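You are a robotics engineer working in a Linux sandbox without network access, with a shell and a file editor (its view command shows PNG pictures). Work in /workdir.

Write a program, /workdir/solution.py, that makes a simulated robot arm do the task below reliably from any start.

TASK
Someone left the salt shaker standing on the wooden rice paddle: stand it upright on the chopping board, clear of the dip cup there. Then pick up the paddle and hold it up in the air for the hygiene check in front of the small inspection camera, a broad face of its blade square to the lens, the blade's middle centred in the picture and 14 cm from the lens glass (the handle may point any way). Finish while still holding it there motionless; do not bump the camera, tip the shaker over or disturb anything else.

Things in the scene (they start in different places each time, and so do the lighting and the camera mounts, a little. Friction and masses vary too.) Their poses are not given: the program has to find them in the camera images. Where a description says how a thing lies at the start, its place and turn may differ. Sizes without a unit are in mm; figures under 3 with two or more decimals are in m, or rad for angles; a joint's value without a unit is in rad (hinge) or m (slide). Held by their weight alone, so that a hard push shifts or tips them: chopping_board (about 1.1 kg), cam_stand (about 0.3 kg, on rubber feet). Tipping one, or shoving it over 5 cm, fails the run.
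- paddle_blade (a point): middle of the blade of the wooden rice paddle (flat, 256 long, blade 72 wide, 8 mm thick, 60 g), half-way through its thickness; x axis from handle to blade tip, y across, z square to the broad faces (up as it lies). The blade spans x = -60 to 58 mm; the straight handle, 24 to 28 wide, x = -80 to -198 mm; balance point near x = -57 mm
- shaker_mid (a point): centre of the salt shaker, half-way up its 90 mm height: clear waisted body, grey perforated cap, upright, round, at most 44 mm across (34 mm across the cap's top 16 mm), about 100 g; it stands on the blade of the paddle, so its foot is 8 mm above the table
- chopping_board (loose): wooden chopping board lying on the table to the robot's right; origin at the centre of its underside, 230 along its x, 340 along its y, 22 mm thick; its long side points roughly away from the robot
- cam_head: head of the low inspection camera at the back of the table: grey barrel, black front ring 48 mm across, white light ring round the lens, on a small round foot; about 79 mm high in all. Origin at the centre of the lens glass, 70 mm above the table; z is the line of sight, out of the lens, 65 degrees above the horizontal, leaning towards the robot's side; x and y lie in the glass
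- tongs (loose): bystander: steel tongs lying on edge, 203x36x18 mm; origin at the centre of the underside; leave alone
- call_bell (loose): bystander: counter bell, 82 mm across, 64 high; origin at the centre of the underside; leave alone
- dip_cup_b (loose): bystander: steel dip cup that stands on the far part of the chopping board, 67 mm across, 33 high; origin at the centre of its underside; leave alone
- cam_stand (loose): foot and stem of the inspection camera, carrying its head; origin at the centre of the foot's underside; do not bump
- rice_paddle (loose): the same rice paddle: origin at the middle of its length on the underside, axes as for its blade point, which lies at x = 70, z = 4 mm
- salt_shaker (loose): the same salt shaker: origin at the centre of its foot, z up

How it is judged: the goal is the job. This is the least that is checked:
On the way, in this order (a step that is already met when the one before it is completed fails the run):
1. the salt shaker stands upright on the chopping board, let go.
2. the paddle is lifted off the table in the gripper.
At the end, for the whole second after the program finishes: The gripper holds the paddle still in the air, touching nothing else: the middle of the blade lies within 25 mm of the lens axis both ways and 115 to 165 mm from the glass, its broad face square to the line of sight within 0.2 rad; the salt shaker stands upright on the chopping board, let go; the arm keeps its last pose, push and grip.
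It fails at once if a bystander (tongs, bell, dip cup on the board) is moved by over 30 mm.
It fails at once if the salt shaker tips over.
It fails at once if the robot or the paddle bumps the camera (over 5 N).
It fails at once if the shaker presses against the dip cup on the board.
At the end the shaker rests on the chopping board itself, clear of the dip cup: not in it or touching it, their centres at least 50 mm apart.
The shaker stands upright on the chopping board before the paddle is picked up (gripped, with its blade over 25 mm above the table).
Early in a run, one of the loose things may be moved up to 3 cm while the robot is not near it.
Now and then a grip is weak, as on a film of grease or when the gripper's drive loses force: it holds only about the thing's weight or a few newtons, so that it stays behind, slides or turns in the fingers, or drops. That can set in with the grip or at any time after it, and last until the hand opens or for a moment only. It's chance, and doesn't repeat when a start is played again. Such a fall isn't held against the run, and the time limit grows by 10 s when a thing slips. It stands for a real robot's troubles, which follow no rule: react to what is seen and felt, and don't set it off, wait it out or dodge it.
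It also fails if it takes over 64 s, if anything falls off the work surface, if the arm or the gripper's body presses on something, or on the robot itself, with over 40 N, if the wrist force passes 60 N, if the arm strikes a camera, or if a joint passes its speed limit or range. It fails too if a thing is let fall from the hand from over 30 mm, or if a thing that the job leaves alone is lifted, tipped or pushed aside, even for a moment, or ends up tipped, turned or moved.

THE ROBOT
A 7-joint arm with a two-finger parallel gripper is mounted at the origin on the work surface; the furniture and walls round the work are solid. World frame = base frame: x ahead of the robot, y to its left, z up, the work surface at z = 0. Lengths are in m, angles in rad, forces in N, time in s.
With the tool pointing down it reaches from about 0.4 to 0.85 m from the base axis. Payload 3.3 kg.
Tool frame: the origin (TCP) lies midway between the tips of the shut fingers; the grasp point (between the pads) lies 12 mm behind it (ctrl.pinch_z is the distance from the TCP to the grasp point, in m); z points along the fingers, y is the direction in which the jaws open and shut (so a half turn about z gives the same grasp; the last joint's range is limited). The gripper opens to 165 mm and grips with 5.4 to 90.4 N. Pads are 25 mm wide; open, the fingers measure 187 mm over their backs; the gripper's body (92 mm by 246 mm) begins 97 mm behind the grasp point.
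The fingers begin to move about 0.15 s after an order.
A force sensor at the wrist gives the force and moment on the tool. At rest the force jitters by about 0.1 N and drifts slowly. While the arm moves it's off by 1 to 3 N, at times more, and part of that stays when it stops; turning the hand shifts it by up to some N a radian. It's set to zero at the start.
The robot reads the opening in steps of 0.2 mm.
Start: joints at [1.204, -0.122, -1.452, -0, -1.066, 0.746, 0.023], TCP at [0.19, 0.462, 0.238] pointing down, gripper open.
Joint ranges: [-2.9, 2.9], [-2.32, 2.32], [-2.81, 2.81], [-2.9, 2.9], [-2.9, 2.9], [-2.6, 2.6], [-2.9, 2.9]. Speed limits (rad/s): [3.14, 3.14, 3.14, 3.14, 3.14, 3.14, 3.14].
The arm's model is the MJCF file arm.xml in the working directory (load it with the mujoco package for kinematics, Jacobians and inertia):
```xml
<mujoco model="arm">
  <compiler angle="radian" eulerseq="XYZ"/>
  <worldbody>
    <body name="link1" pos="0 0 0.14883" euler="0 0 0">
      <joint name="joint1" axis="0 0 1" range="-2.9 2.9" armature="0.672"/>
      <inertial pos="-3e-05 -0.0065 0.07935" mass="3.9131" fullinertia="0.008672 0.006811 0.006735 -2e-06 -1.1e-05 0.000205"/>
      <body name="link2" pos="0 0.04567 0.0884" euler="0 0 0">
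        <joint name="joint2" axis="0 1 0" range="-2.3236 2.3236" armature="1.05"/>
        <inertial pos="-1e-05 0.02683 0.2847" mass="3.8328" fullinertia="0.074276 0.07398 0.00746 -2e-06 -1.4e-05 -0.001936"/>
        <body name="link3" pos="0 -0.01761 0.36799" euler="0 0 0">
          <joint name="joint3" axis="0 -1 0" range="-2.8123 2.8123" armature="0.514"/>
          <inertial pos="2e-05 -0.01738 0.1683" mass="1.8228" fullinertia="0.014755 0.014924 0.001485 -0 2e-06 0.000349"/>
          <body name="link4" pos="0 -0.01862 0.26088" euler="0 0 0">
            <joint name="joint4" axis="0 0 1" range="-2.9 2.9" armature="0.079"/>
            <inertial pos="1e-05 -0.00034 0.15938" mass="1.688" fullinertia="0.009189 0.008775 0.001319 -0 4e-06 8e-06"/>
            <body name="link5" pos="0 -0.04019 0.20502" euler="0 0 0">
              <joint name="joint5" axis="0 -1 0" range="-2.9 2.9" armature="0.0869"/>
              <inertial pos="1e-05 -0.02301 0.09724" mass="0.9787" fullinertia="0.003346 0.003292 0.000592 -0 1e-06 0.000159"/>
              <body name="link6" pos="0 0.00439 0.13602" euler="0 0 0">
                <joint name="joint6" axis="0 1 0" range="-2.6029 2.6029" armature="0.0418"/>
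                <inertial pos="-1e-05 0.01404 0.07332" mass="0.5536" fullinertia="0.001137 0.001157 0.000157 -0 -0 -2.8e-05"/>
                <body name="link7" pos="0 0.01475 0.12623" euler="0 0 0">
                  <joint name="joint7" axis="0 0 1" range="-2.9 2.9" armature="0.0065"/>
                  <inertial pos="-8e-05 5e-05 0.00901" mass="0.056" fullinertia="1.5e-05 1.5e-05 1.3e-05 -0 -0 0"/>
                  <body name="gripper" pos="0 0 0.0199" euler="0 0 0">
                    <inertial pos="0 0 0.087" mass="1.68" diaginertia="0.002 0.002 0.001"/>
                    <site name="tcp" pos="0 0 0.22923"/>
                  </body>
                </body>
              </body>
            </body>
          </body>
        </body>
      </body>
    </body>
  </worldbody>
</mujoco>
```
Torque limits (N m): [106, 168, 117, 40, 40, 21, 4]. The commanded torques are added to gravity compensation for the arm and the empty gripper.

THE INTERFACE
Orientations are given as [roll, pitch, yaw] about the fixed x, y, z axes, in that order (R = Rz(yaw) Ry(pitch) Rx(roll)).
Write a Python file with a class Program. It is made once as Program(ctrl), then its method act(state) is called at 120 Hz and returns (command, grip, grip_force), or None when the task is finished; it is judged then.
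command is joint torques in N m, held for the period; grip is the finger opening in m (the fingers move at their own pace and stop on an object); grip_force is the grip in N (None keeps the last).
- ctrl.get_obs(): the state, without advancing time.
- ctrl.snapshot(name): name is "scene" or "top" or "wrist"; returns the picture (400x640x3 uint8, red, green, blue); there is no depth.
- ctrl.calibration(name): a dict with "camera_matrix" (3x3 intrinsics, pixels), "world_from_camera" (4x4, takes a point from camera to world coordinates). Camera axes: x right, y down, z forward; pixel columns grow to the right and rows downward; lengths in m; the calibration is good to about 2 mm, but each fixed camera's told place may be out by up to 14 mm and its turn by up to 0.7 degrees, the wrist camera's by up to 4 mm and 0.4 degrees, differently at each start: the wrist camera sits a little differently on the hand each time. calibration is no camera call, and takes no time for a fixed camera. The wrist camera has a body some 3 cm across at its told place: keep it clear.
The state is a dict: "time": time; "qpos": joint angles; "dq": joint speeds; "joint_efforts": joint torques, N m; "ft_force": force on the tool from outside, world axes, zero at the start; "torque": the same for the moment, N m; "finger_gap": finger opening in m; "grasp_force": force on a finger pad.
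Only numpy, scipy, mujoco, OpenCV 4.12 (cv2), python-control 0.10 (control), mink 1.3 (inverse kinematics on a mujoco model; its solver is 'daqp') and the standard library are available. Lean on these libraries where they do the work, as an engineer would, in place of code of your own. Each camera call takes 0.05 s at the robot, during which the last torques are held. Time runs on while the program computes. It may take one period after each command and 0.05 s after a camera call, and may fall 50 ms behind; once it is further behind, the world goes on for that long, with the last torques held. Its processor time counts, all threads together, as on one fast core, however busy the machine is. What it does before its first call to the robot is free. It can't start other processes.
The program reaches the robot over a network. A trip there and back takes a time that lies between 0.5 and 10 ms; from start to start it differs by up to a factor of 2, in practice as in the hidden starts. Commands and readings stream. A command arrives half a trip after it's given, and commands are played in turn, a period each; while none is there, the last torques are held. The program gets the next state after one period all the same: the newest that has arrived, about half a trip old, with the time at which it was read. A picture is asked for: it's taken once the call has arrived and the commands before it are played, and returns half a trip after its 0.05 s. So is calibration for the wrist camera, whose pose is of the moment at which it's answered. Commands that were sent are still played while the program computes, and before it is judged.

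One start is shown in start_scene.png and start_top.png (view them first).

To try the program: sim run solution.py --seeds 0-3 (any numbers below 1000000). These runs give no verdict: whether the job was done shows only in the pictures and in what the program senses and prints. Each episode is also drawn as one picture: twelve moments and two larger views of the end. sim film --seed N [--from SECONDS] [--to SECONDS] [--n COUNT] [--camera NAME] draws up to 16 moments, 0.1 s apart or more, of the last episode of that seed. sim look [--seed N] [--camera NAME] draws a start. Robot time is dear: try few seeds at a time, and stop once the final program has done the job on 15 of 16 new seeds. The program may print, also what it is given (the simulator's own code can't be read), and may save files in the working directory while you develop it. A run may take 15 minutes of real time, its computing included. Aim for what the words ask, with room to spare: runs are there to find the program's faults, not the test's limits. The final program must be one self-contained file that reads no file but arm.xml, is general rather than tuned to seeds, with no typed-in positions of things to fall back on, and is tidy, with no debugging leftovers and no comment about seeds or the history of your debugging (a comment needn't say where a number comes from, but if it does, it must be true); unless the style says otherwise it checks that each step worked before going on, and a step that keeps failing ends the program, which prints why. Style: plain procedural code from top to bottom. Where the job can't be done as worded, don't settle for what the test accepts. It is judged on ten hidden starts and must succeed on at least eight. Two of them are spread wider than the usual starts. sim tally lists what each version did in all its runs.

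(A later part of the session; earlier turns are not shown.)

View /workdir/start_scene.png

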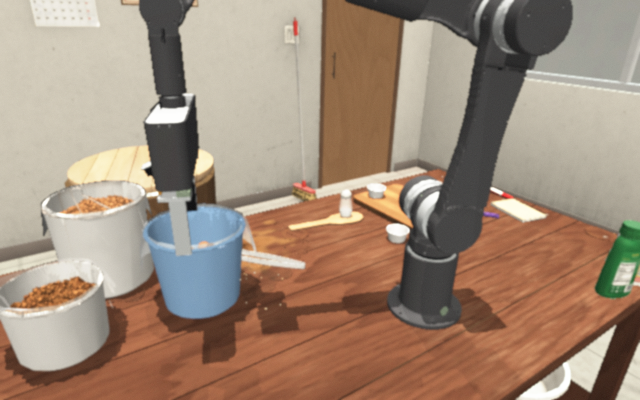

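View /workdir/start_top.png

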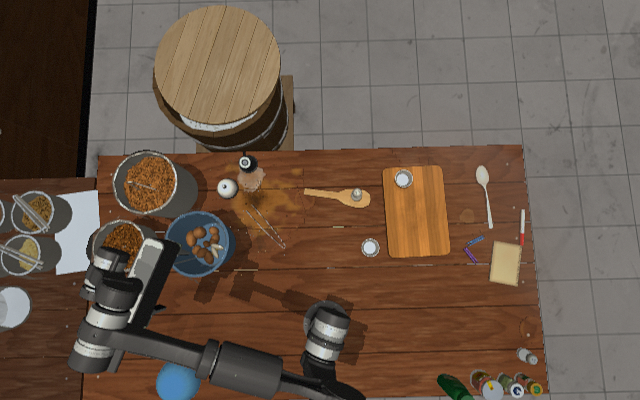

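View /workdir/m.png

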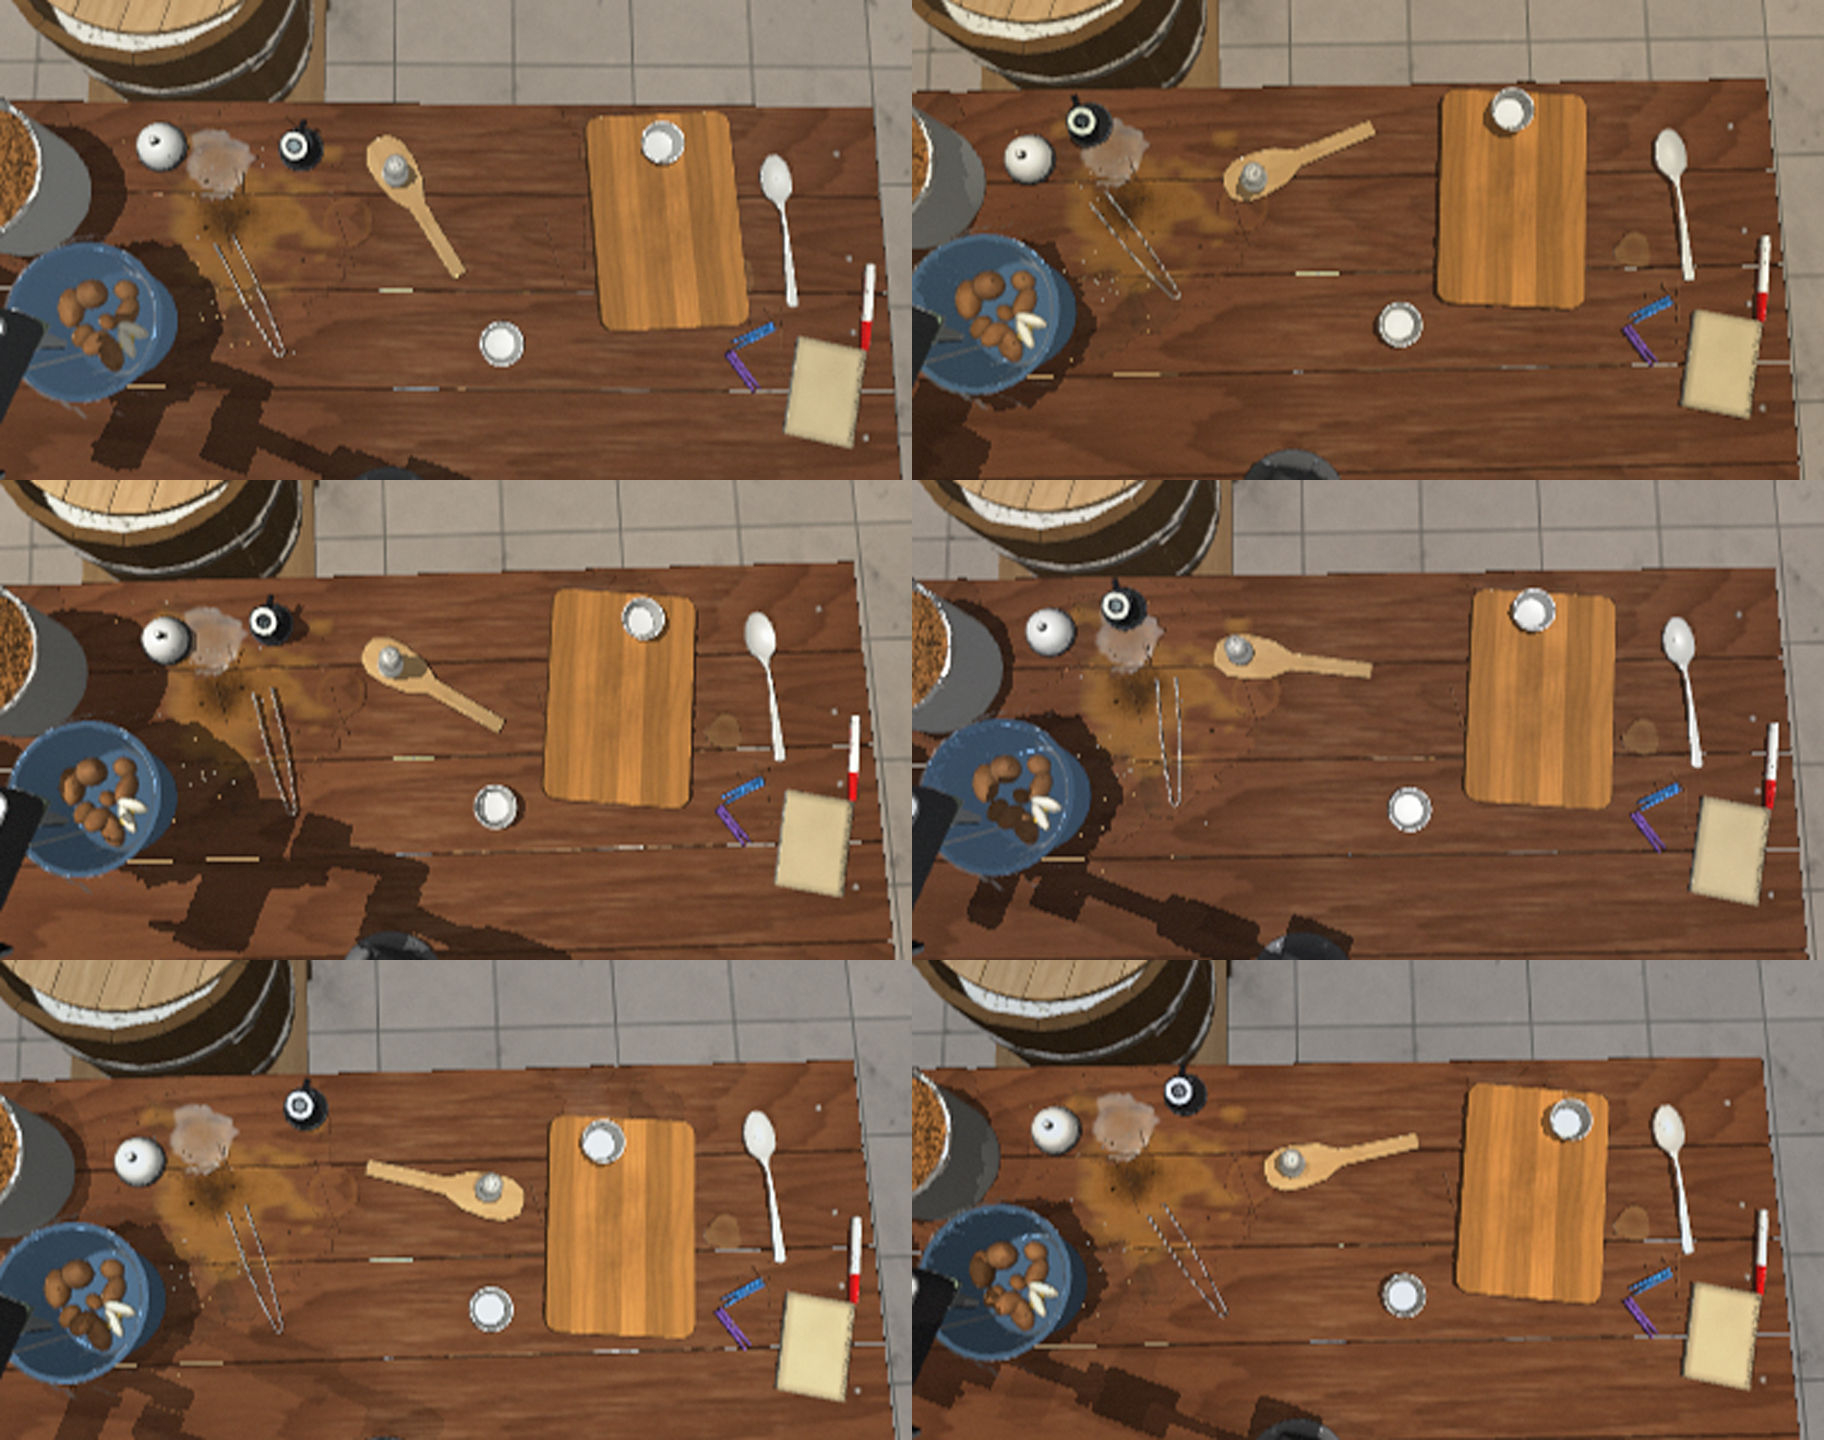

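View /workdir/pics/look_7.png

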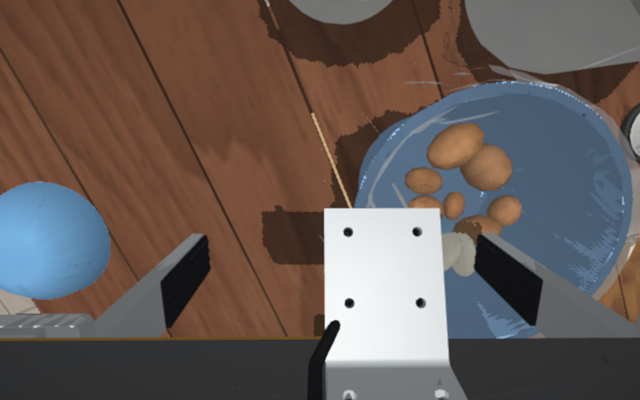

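```bash
cd /workdir; cat > probe.py <<'E'
import numpy as np, mujoco
np.set_printoptions(precision=4,suppress=True,linewidth=150)
class Program:
    def __init__(s,ctrl):
        s.c=ctrl
        print([a for a in dir(ctrl) if not a.startswith('_')], ctrl.pinch_z)
        o=ctrl.get_obs(); print(o)
        m=mujoco.MjModel.from_xml_path('arm.xml'); d=mujoco.MjData(m); d.qpos[:]=o['qpos']; mujoco.mj_forward(m,d)
        T=np.eye(4);T[:3,:3]=d.site_xmat[0].reshape(3,3);T[:3,3]=d.site_xpos[0]; print(T)
        for n in ('top','scene','wrist'):
            c=ctrl.calibration(n); print(n,c)
        print(np.linalg.inv(T)@c['world_from_camera'])
    def act(s,st):
        print(st); return None
E
sim run probe.py --seeds 0
```

```text
seed 0: ran (1.31 s)
  peaks (forces smoothed over 0.04 s; joint_speed as a share of its limit): {'wrist_N': 0.66, 'joint_speed': 0.0}
  printed:
    ['Unreachable', 'calibration', 'get_obs', 'pinch_z', 'snapshot'] 0.0115
    {'time': 0.0, 'qpos': array([ 1.2038, -0.1202, -1.4544,  0.0018, -1.0671,  0.7452,  0.0232]), 'dq': array([-0.0033, -0.0014, -0.0027, -0.0001,  0.0015,  0.005 ,  0.0005]), 'joint_efforts': array([ -0.0074, -22.4643,  26.5676,  -1.1511,   2.4839,   0.0813,   0.0072]), 'ft_force': array([0., 0., 0.]), 'torque': array([-0.0026, -0.0017, -0.004 ]), 'grasp_force': 0.0, 'finger_gap': 0.16516799999999998}
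    [[-0.38   -0.925  -0.0034  0.189 ]
     [-0.925   0.38   -0.004   0.4616]
     [ 0.0049  0.0016 -1.      0.2359]
     [ 0.      0.      0.      1.    ]]
    top {'camera_matrix': array([[361.8928,   0.    , 325.4004],
           [  0.    , 361.8928, 197.0014],
           [  0.    ,   0.    ,   1.    ]]), 'world_from_camera': array([[-0.0031, -0.9898,  0.1422,  0.2895],
           [-1.    ,  0.0028, -0.0018, -0.0082],
           [ 0.0014, -0.1422, -0.9898,  1.3757],
           [ 0.    ,  0.    ,  0.    ,  1.    ]])}
    scene {'camera_matrix': array([[426.3054,   0.    , 316.3483],
           [  0.    , 426.3054, 204.7269],
           [  0.    ,   0.    ,   1.    ]]), 'world_from_camera': array([[-0.5888, -0.3152,  0.7443, -0.5108],
           [-0.8078,  0.2613, -0.5284,  0.6232],
           [-0.0279, -0.9123, -0.4085,  0.5831],
           [ 0.    ,  0.    ,  0.    ,  1.    ]])}
    wrist {'camera_matrix': array([[354.7568,   0.    , 319.9172],
           [  0.    , 354.7568, 204.0532],
           [  0.    ,   0.    ,   1.    ]]), 'world_from_camera': array([[ 0.9252, -0.3666, -0.0978,  0.2076],
           [-0.3794, -0.8948, -0.2352,  0.5435],
           [-0.0013,  0.2547, -0.967 ,  0.4456],
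           [ 0.    ,  0.    ,  0.    ,  1.    ]])}
    [[-0.0006  0.9683  0.2499 -0.0818]
     [-1.     -0.0005 -0.0005  0.0143]
     [-0.0003 -0.2499  0.9683 -0.2101]
     [ 0.      0.      0.      1.    ]]
    {'time': 0.0083, 'qpos': array([ 1.2038, -0.1202, -1.4545,  0.0018, -1.0671,  0.7452,  0.0232]), 'dq': array([-0.0008, -0.0005, -0.0008,  0.0025, -0.0053,  0.001 , -0.0003]), 'joint_efforts': array([  0.0013, -22.6922,  26.913 ,  -1.0474,   2.6919,   0.0064,   0.0152]), 'ft_force': array([-0.1644, -0.0712, -0.0564]), 'torque': array([-0.005 , -0.0084,  0.0052]), 'grasp_force': 0.0, 'finger_gap': 0.16516799999999998}
1 run
```

```bash
cd /workdir; mkdir -p data; cat > base.py <<'E'
import cv2
import mink
import mujoco
import numpy as np
from scipy.interpolate import CubicSpline
from scipy.spatial.transform import Rotation, Slerp
from types import SimpleNamespace

DT = 1 / 120
MODEL = mujoco.MjModel.from_xml_path("arm.xml")
DATA = mujoco.MjData(MODEL)
POSTURE = np.array([0, 0.1, -1.5, 0, -0.9, 0.65, 0])
def pose(R, p):
    T = np.eye(4); T[:3, :3] = R; T[:3, 3] = p
    return T
def fk(q):
    DATA.qpos[:] = q
    mujoco.mj_kinematics(MODEL, DATA)
    return pose(DATA.site_xmat[0].reshape(3, 3), DATA.site_xpos[0])
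def down(p, heading):
    c, s = np.cos(heading), np.sin(heading)
    return pose([[-c, -s, 0], [-s, c, 0], [0, 0, -1]], p)
CONF = mink.Configuration(MODEL)
TOOL = mink.FrameTask("tcp", "site", position_cost=1.0, orientation_cost=0.3)
REST = mink.PostureTask(MODEL, cost=np.array([0,1,1,1,1,1,0])*3e-3)
REST.set_target(POSTURE)
LIM=[mink.ConfigurationLimit(MODEL, min_distance_from_limits=0.05)]
def ik(T, q):
    CONF.update(q)
    TOOL.set_target(mink.SE3.from_matrix(T))
    for _ in range(30):
        v = mink.solve_ik(CONF, [TOOL, REST], 1.0, "daqp", damping=1e-6, limits=LIM)
        n=np.abs(v).max()
        CONF.integrate_inplace(v, min(1,0.4/max(n,1e-9)))
        if n < 1e-3: break
    return CONF.q.copy()
KP=np.array([900,1400,900,150,150,70,8.])
W=16
def servo(r, q, dq, ddq):
    s=r.state
    DATA.qpos[:]=s['qpos']; DATA.qvel[:]=dq
    mujoco.mj_forward(MODEL,DATA)
    M=np.zeros((7,7)); mujoco.mj_fullM(MODEL,M,DATA.qM)
    bias=DATA.qfrc_bias.copy()
    DATA.qvel[:]=0; mujoco.mj_forward(MODEL,DATA)
    bias-=DATA.qfrc_bias
    e=q-s['qpos']; 
    r.integ+=M@(e*W**2*4*DT)
    tau=M@(ddq+W**2*e+1.7*W*(dq-s['dq']))+bias+r.integ
    r.q=q
    r.log.append(np.r_[s['time'],q,dq,s['qpos'],s['dq'],tau,s['ft_force'],s['torque'],s['finger_gap'],s['grasp_force']])
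    r.state=yield tau,r.grip,r.force
def hold(r,t):
    for _ in range(int(t/DT)): yield from servo(r,r.q,np.zeros(7),np.zeros(7))
def move(r,T,speed=0.3):
    A=fk(r.q)
    s=np.linspace(0,1,7)
    rot=Slerp([0,1],Rotation.from_matrix([A[:3,:3],T[:3,:3]]))(s).as_matrix()
    qs=[r.q]
    for k in range(1,7): qs.append(ik(pose(rot[k],A[:3,3]+s[k]*(T[:3,3]-A[:3,3])),qs[-1]))
    sp=CubicSpline(s,qs)
    dur=max(0.5,np.linalg.norm(T[:3,3]-A[:3,3])/speed,np.abs(sp(s,1)).max()/1.0)
    n=int(dur/DT)
    for k in range(1,n+1):
        u=k/n; x=u**3*(10-15*u+6*u*u); v=30*u*u*(1-u)**2/dur; a=60*u*(1-u)*(1-2*u)/dur**2
        yield from servo(r,sp(x),sp(x,1)*v,sp(x,2)*v*v+sp(x,1)*a)
def snap(r,name):
    im=r.ctrl.snapshot(name); c=r.ctrl.calibration(name)
    r.shots.append((name,im,c,r.state['qpos'].copy()))
E
python - <<'E'
from base import *
import time,mujoco
print(mujoco.__version__)
q=np.array([1.204, -0.122, -1.452, -0, -1.066, 0.746, 0.023])
np.set_printoptions(precision=3,suppress=True,linewidth=150)
for p,h in [((.3,.3,.33),.8),((.45,0,.25),0),((.35,0,0),1),((.6,0,0),1.5),((.45,-.45,.05),-.8),((.75,0,0),0)]:
    t=time.time();q=ik(down(p,h),q);print(q,(fk(q)-down(p,h))[:3,3]*1000,time.time()-t)
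print(mujoco.mj_fullM.__doc__)
E
```

```text
3.10.0
[ 0.813 -0.274 -1.397 -0.    -1.151  0.867  0.013] [ 0.006  0.006 -0.004] 0.0011298656463623047
[ 0.026 -0.248 -1.534  0.    -1.104  0.752  0.026] [ 0.01   0.    -0.001] 0.0005071163177490234
[ 0.033 -0.448 -2.161  0.    -1.067  0.361 -0.967] [ 0.03  -0.     0.005] 0.0004870891571044922
[ 0.019  0.21  -1.587  0.    -0.811  0.533 -1.481] [0.    0.    0.003] 0.0003845691680908203
[-0.767  0.259 -1.436 -0.    -0.82   0.627  0.033] [-0.004  0.004  0.001] 0.0005013942718505859
[ 0.015  0.573 -1.146 -0.    -0.704  0.719  0.015] [-0.024 -0.     0.   ] 0.0003688335418701172
mj_fullM(m: mujoco._structs.MjModel, d: mujoco._structs.MjData, dst: typing.Annotated[numpy.typing.NDArray[numpy.float64], "[m, n]", "flags.writeable", "flags.c_contiguous"]) -> None

Convert sparse inertia matrix into full (i.e. dense) matrix.
```

```bash
cd /workdir; sed -i 's/mujoco.mj_fullM(MODEL,M,DATA.qM)/mujoco.mj_fullM(MODEL,DATA,M)/' base.py
cat > p1.txt <<'E'
import pickle,time
def job(r):
    snap(r,'top'); snap(r,'scene'); snap(r,'wrist')
    yield from hold(r,.1)
    p=fk(r.q)[:3,3]
    yield from move(r,down((p[0],p[1],.36),1.18))
    for p,h in [((.43,0,.3),0),((.45,0,.17),0),((.50,.14,.14),0),((.57,.06,.14),1.57),((.57,.23,.16),-1.57),((.40,.14,.13),0),((.43,-.36,.3),-.7)]:
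        yield from move(r,down(p,h))
        yield from hold(r,.5)
        snap(r,'wrist')
        yield from hold(r,.1)
    for g in (.1,.05,.025,0):
        r.grip=g
        yield from hold(r,1.2)
        snap(r,'wrist')
    snap(r,'scene');snap(r,'top')
    pickle.dump((r.shots,np.array(r.log)),open('data/p1.pkl','wb'))
class Program:
    def __init__(s,ctrl):
        st=ctrl.get_obs()
        s.r=SimpleNamespace(ctrl=ctrl,state=st,q=st['qpos'].copy(),integ=np.zeros(7),grip=.165,force=20,log=[],shots=[])
        s.g=job(s.r); s.first=True
    def act(s,st):
        try:
            if s.first: s.first=False; return next(s.g)
            return s.g.send(st)
        except StopIteration: return None
E
cat base.py p1.txt > probe.py; sim run probe.py --seeds 0
python - <<'E'
import pickle,cv2,numpy as np
sh,L=pickle.load(open('data/p1.pkl','rb'))
ims=[s[1][...,::-1] for s in sh[3:]]
cv2.imwrite('m.png',np.vstack([np.hstack(ims[i:i+3]) for i in (0,3,6,9)]))
try:
    import matplotlib; print('mpl')
except: print('no mpl')
E
```

View /workdir/m.png

```text
seed 0: stopped at 17.20 s: the force at the wrist passed 60 N (17.2 s)
  peaks (forces smoothed over 0.04 s; joint_speed as a share of its limit): {'wrist_N': 61.58, 'joint_speed': 0.65}
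seed 0 drawn, picture: /workdir/pics/film_2_0.png
1 run
Traceback (most recent call last):
  File "<stdin>", line 2, in <module>
FileNotFoundError: [Errno 2] No such file or directory: 'data/p1.pkl'
```

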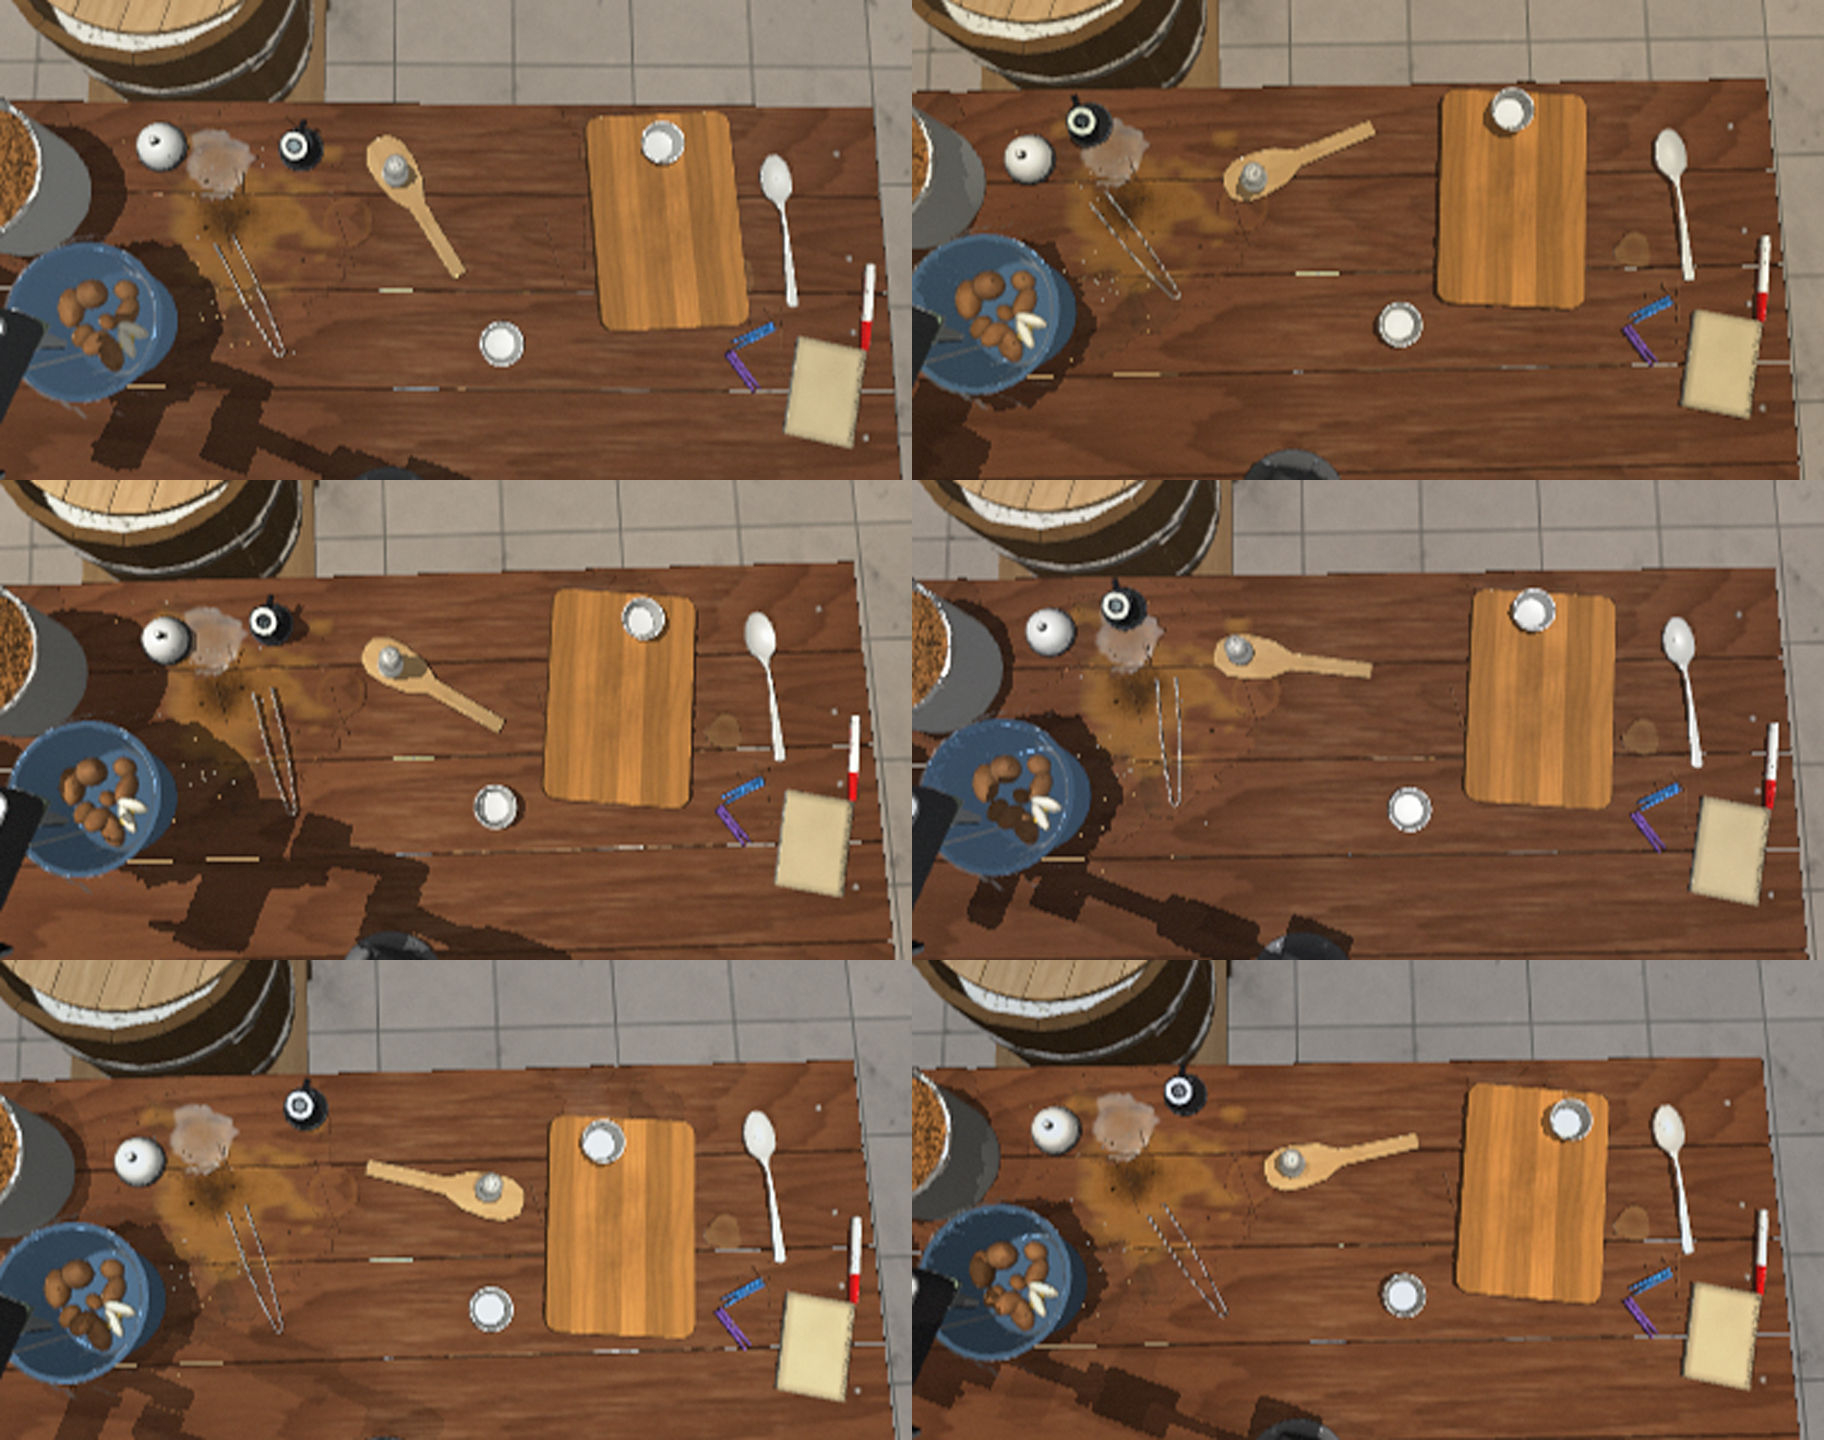

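View /workdir/pics/film_2_0.png

```bash
cd /workdir; sim film --seed 0 --from 15.7 --to 17.2 --n 16 --camera scene;  sim film --seed 0 --from 3.5 --to 17.2 --n 16 --camera wrist
```

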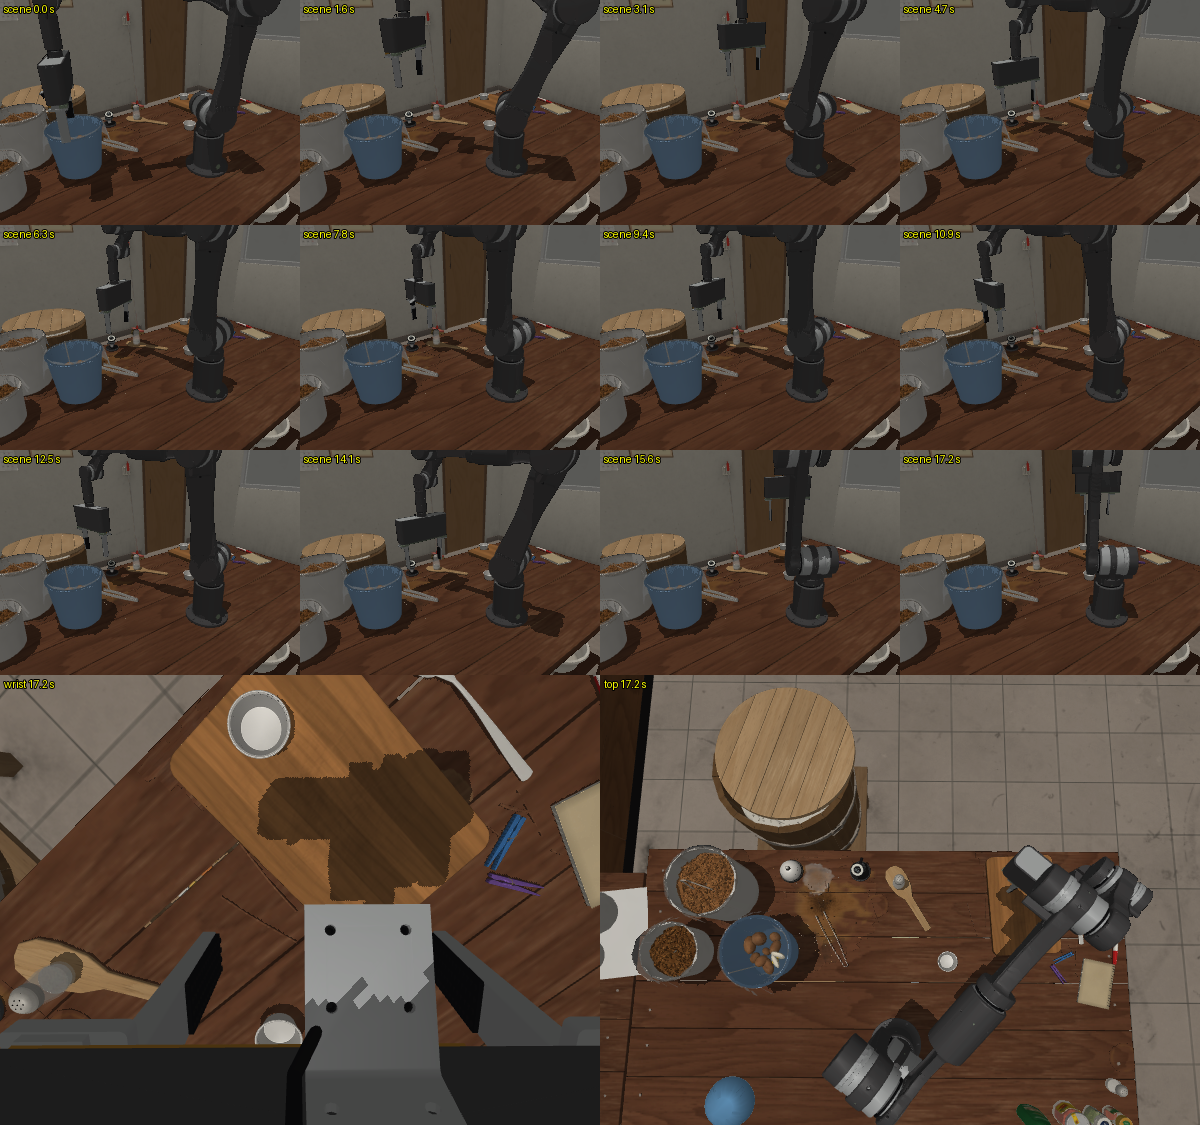

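```text
picture: /workdir/pics/part_0_0.png
picture: /workdir/pics/part_1_0.png
```

View /workdir/pics/part_0_0.png

View /workdir/pics/part_1_0.png

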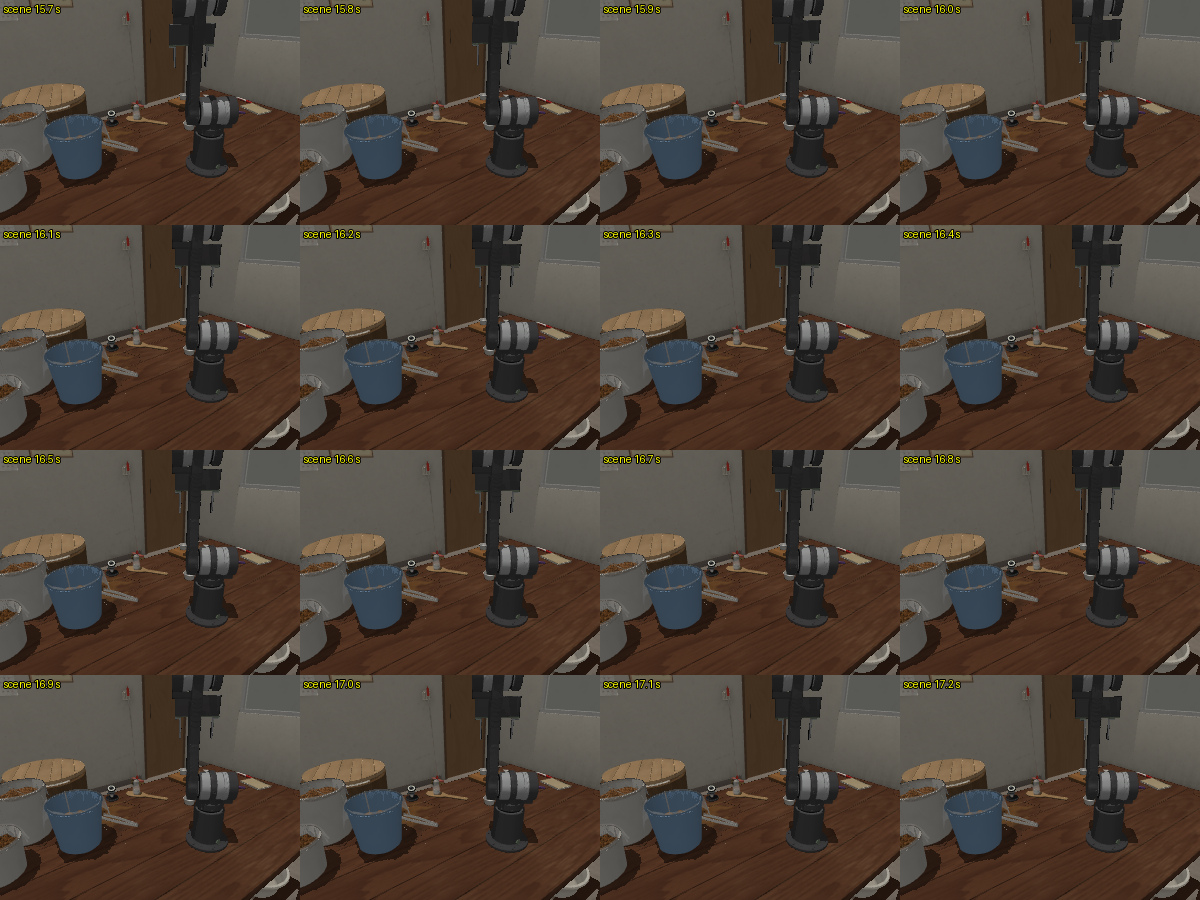

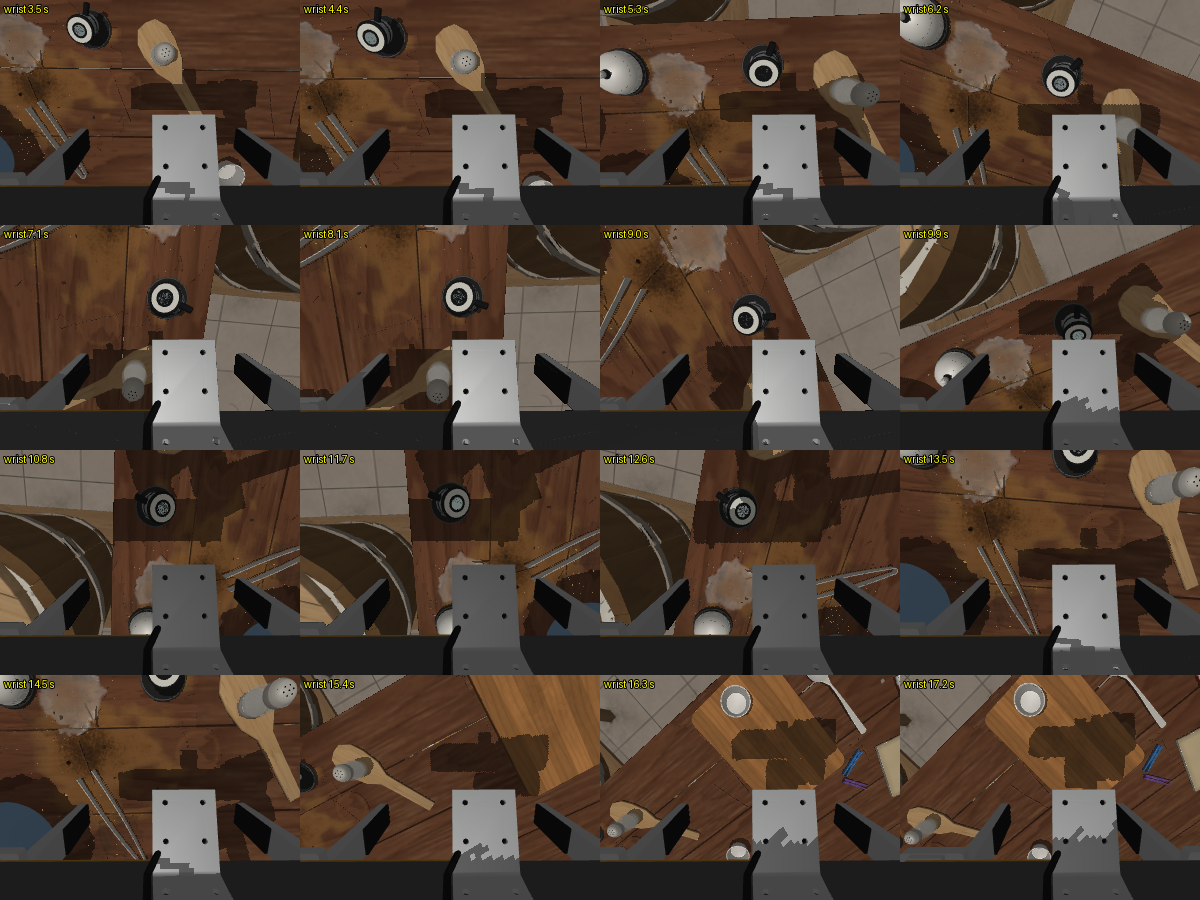

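```bash
cd /workdir; sed -i 's/^W=16/W=11/' base.py
python - <<'E'
s=open('p1.txt').read()
s=s.replace("""            return s.g.send(st)""","""            if np.linalg.norm(st['ft_force'])>25:
                pickle.dump((s.r.shots,np.array(s.r.log)),open('data/p1.pkl','wb')); print('abort'); return None
            return s.g.send(st)""")
open('p1.txt','w').write(s)
E
cat base.py p1.txt > probe.py; sim run probe.py --seeds 0
python - <<'E'
import pickle,cv2,numpy as np
sh,L=pickle.load(open('data/p1.pkl','rb'))
ims=[s[1][...,::-1] for s in sh[3:]]
while len(ims)<12: ims.append(ims[0]*0)
cv2.imwrite('m.png',np.vstack([np.hstack(ims[i:i+3]) for i in (0,3,6,9)]))
try:
    import matplotlib; print('mpl')
except: print('no mpl')
E
```

View /workdir/m.png

```text
seed 0: ran (23.32 s)
  peaks (forces smoothed over 0.04 s; joint_speed as a share of its limit): {'wrist_N': 6.46, 'joint_speed': 0.69}
seed 0 drawn, picture: /workdir/pics/film_3_0.png
1 run
mpl
```

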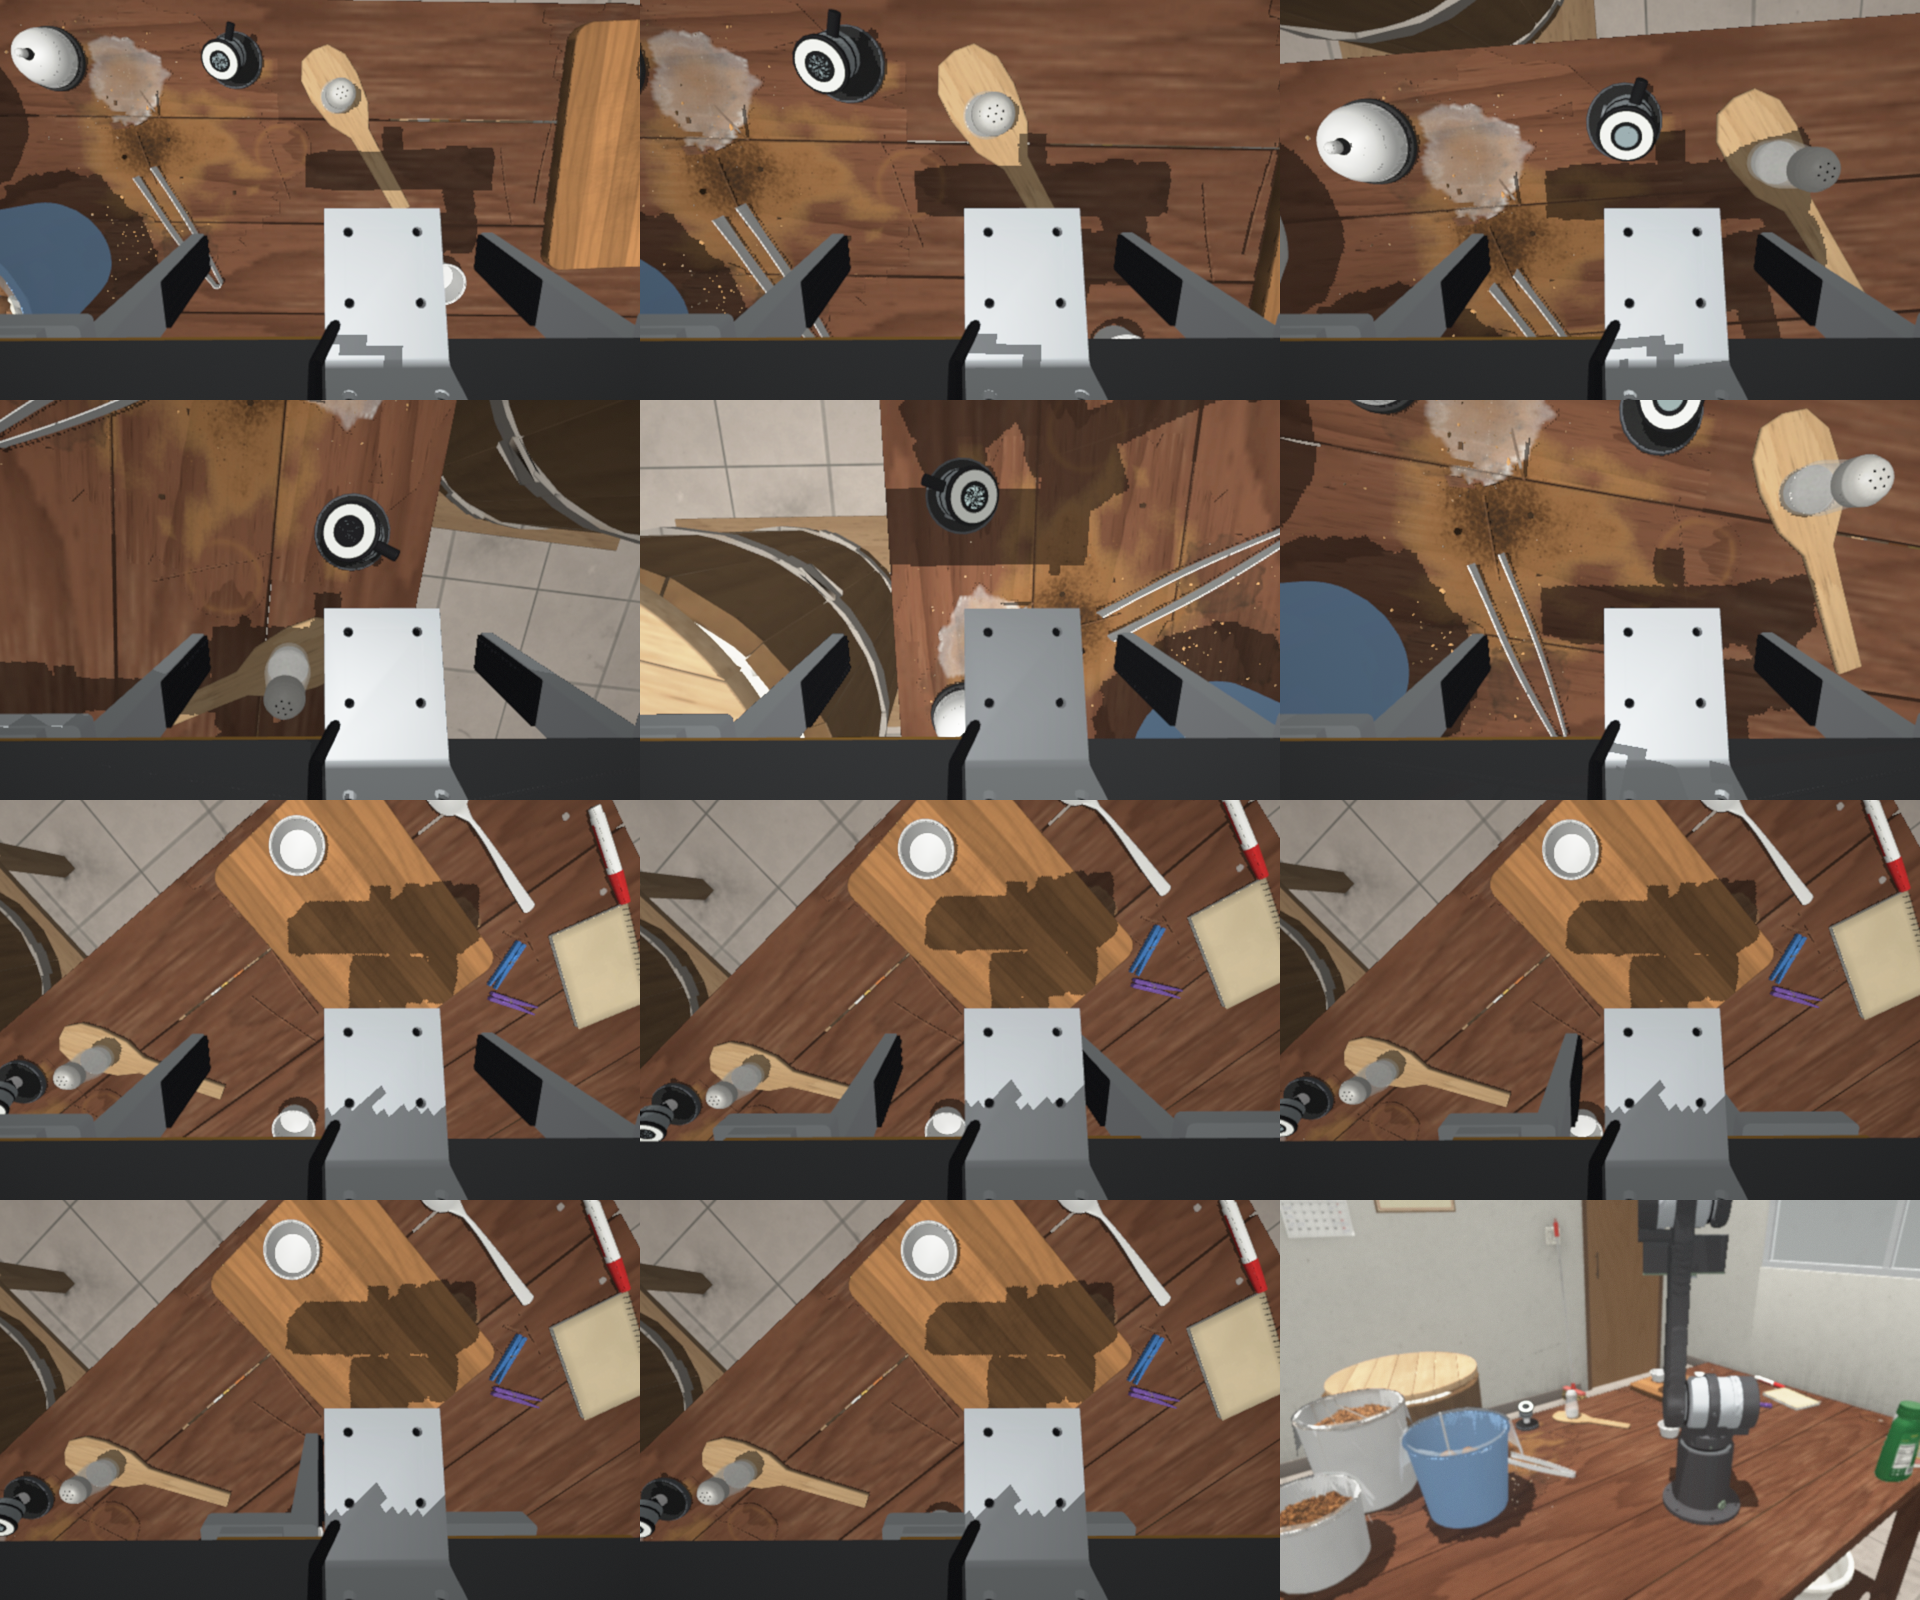

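```bash
cd /workdir; cat > pl.py <<'E'
import pickle,sys,numpy as np,matplotlib; matplotlib.use('Agg'); import matplotlib.pyplot as P
L=pickle.load(open(sys.argv[1],'rb'))[1]
t=L[:,0];q,dq,qa,dqa,tau=[L[:,1+7*i:8+7*i] for i in range(5)]
f,a=P.subplots(9,2,figsize=(20,16),sharex=True)
for j in range(7):
    a[j,0].plot(t,(q-qa)[:,j]*1e3);a[j,0].grid();a[j,1].plot(t,tau[:,j]);a[j,1].plot(t,dqa[:,j]);a[j,1].grid()
a[7,0].plot(t,L[:,36:39]);a[7,1].plot(t,L[:,39:42]);a[8,0].plot(t[1:],np.diff(t));a[8,1].plot(t,L[:,42]*1e3);a[8,1].plot(t,L[:,43])
a[7,0].grid();a[7,1].grid()
P.tight_layout();P.savefig('m.png',dpi=90)
E
python pl.py data/p1.pkl
```

View /workdir/m.png

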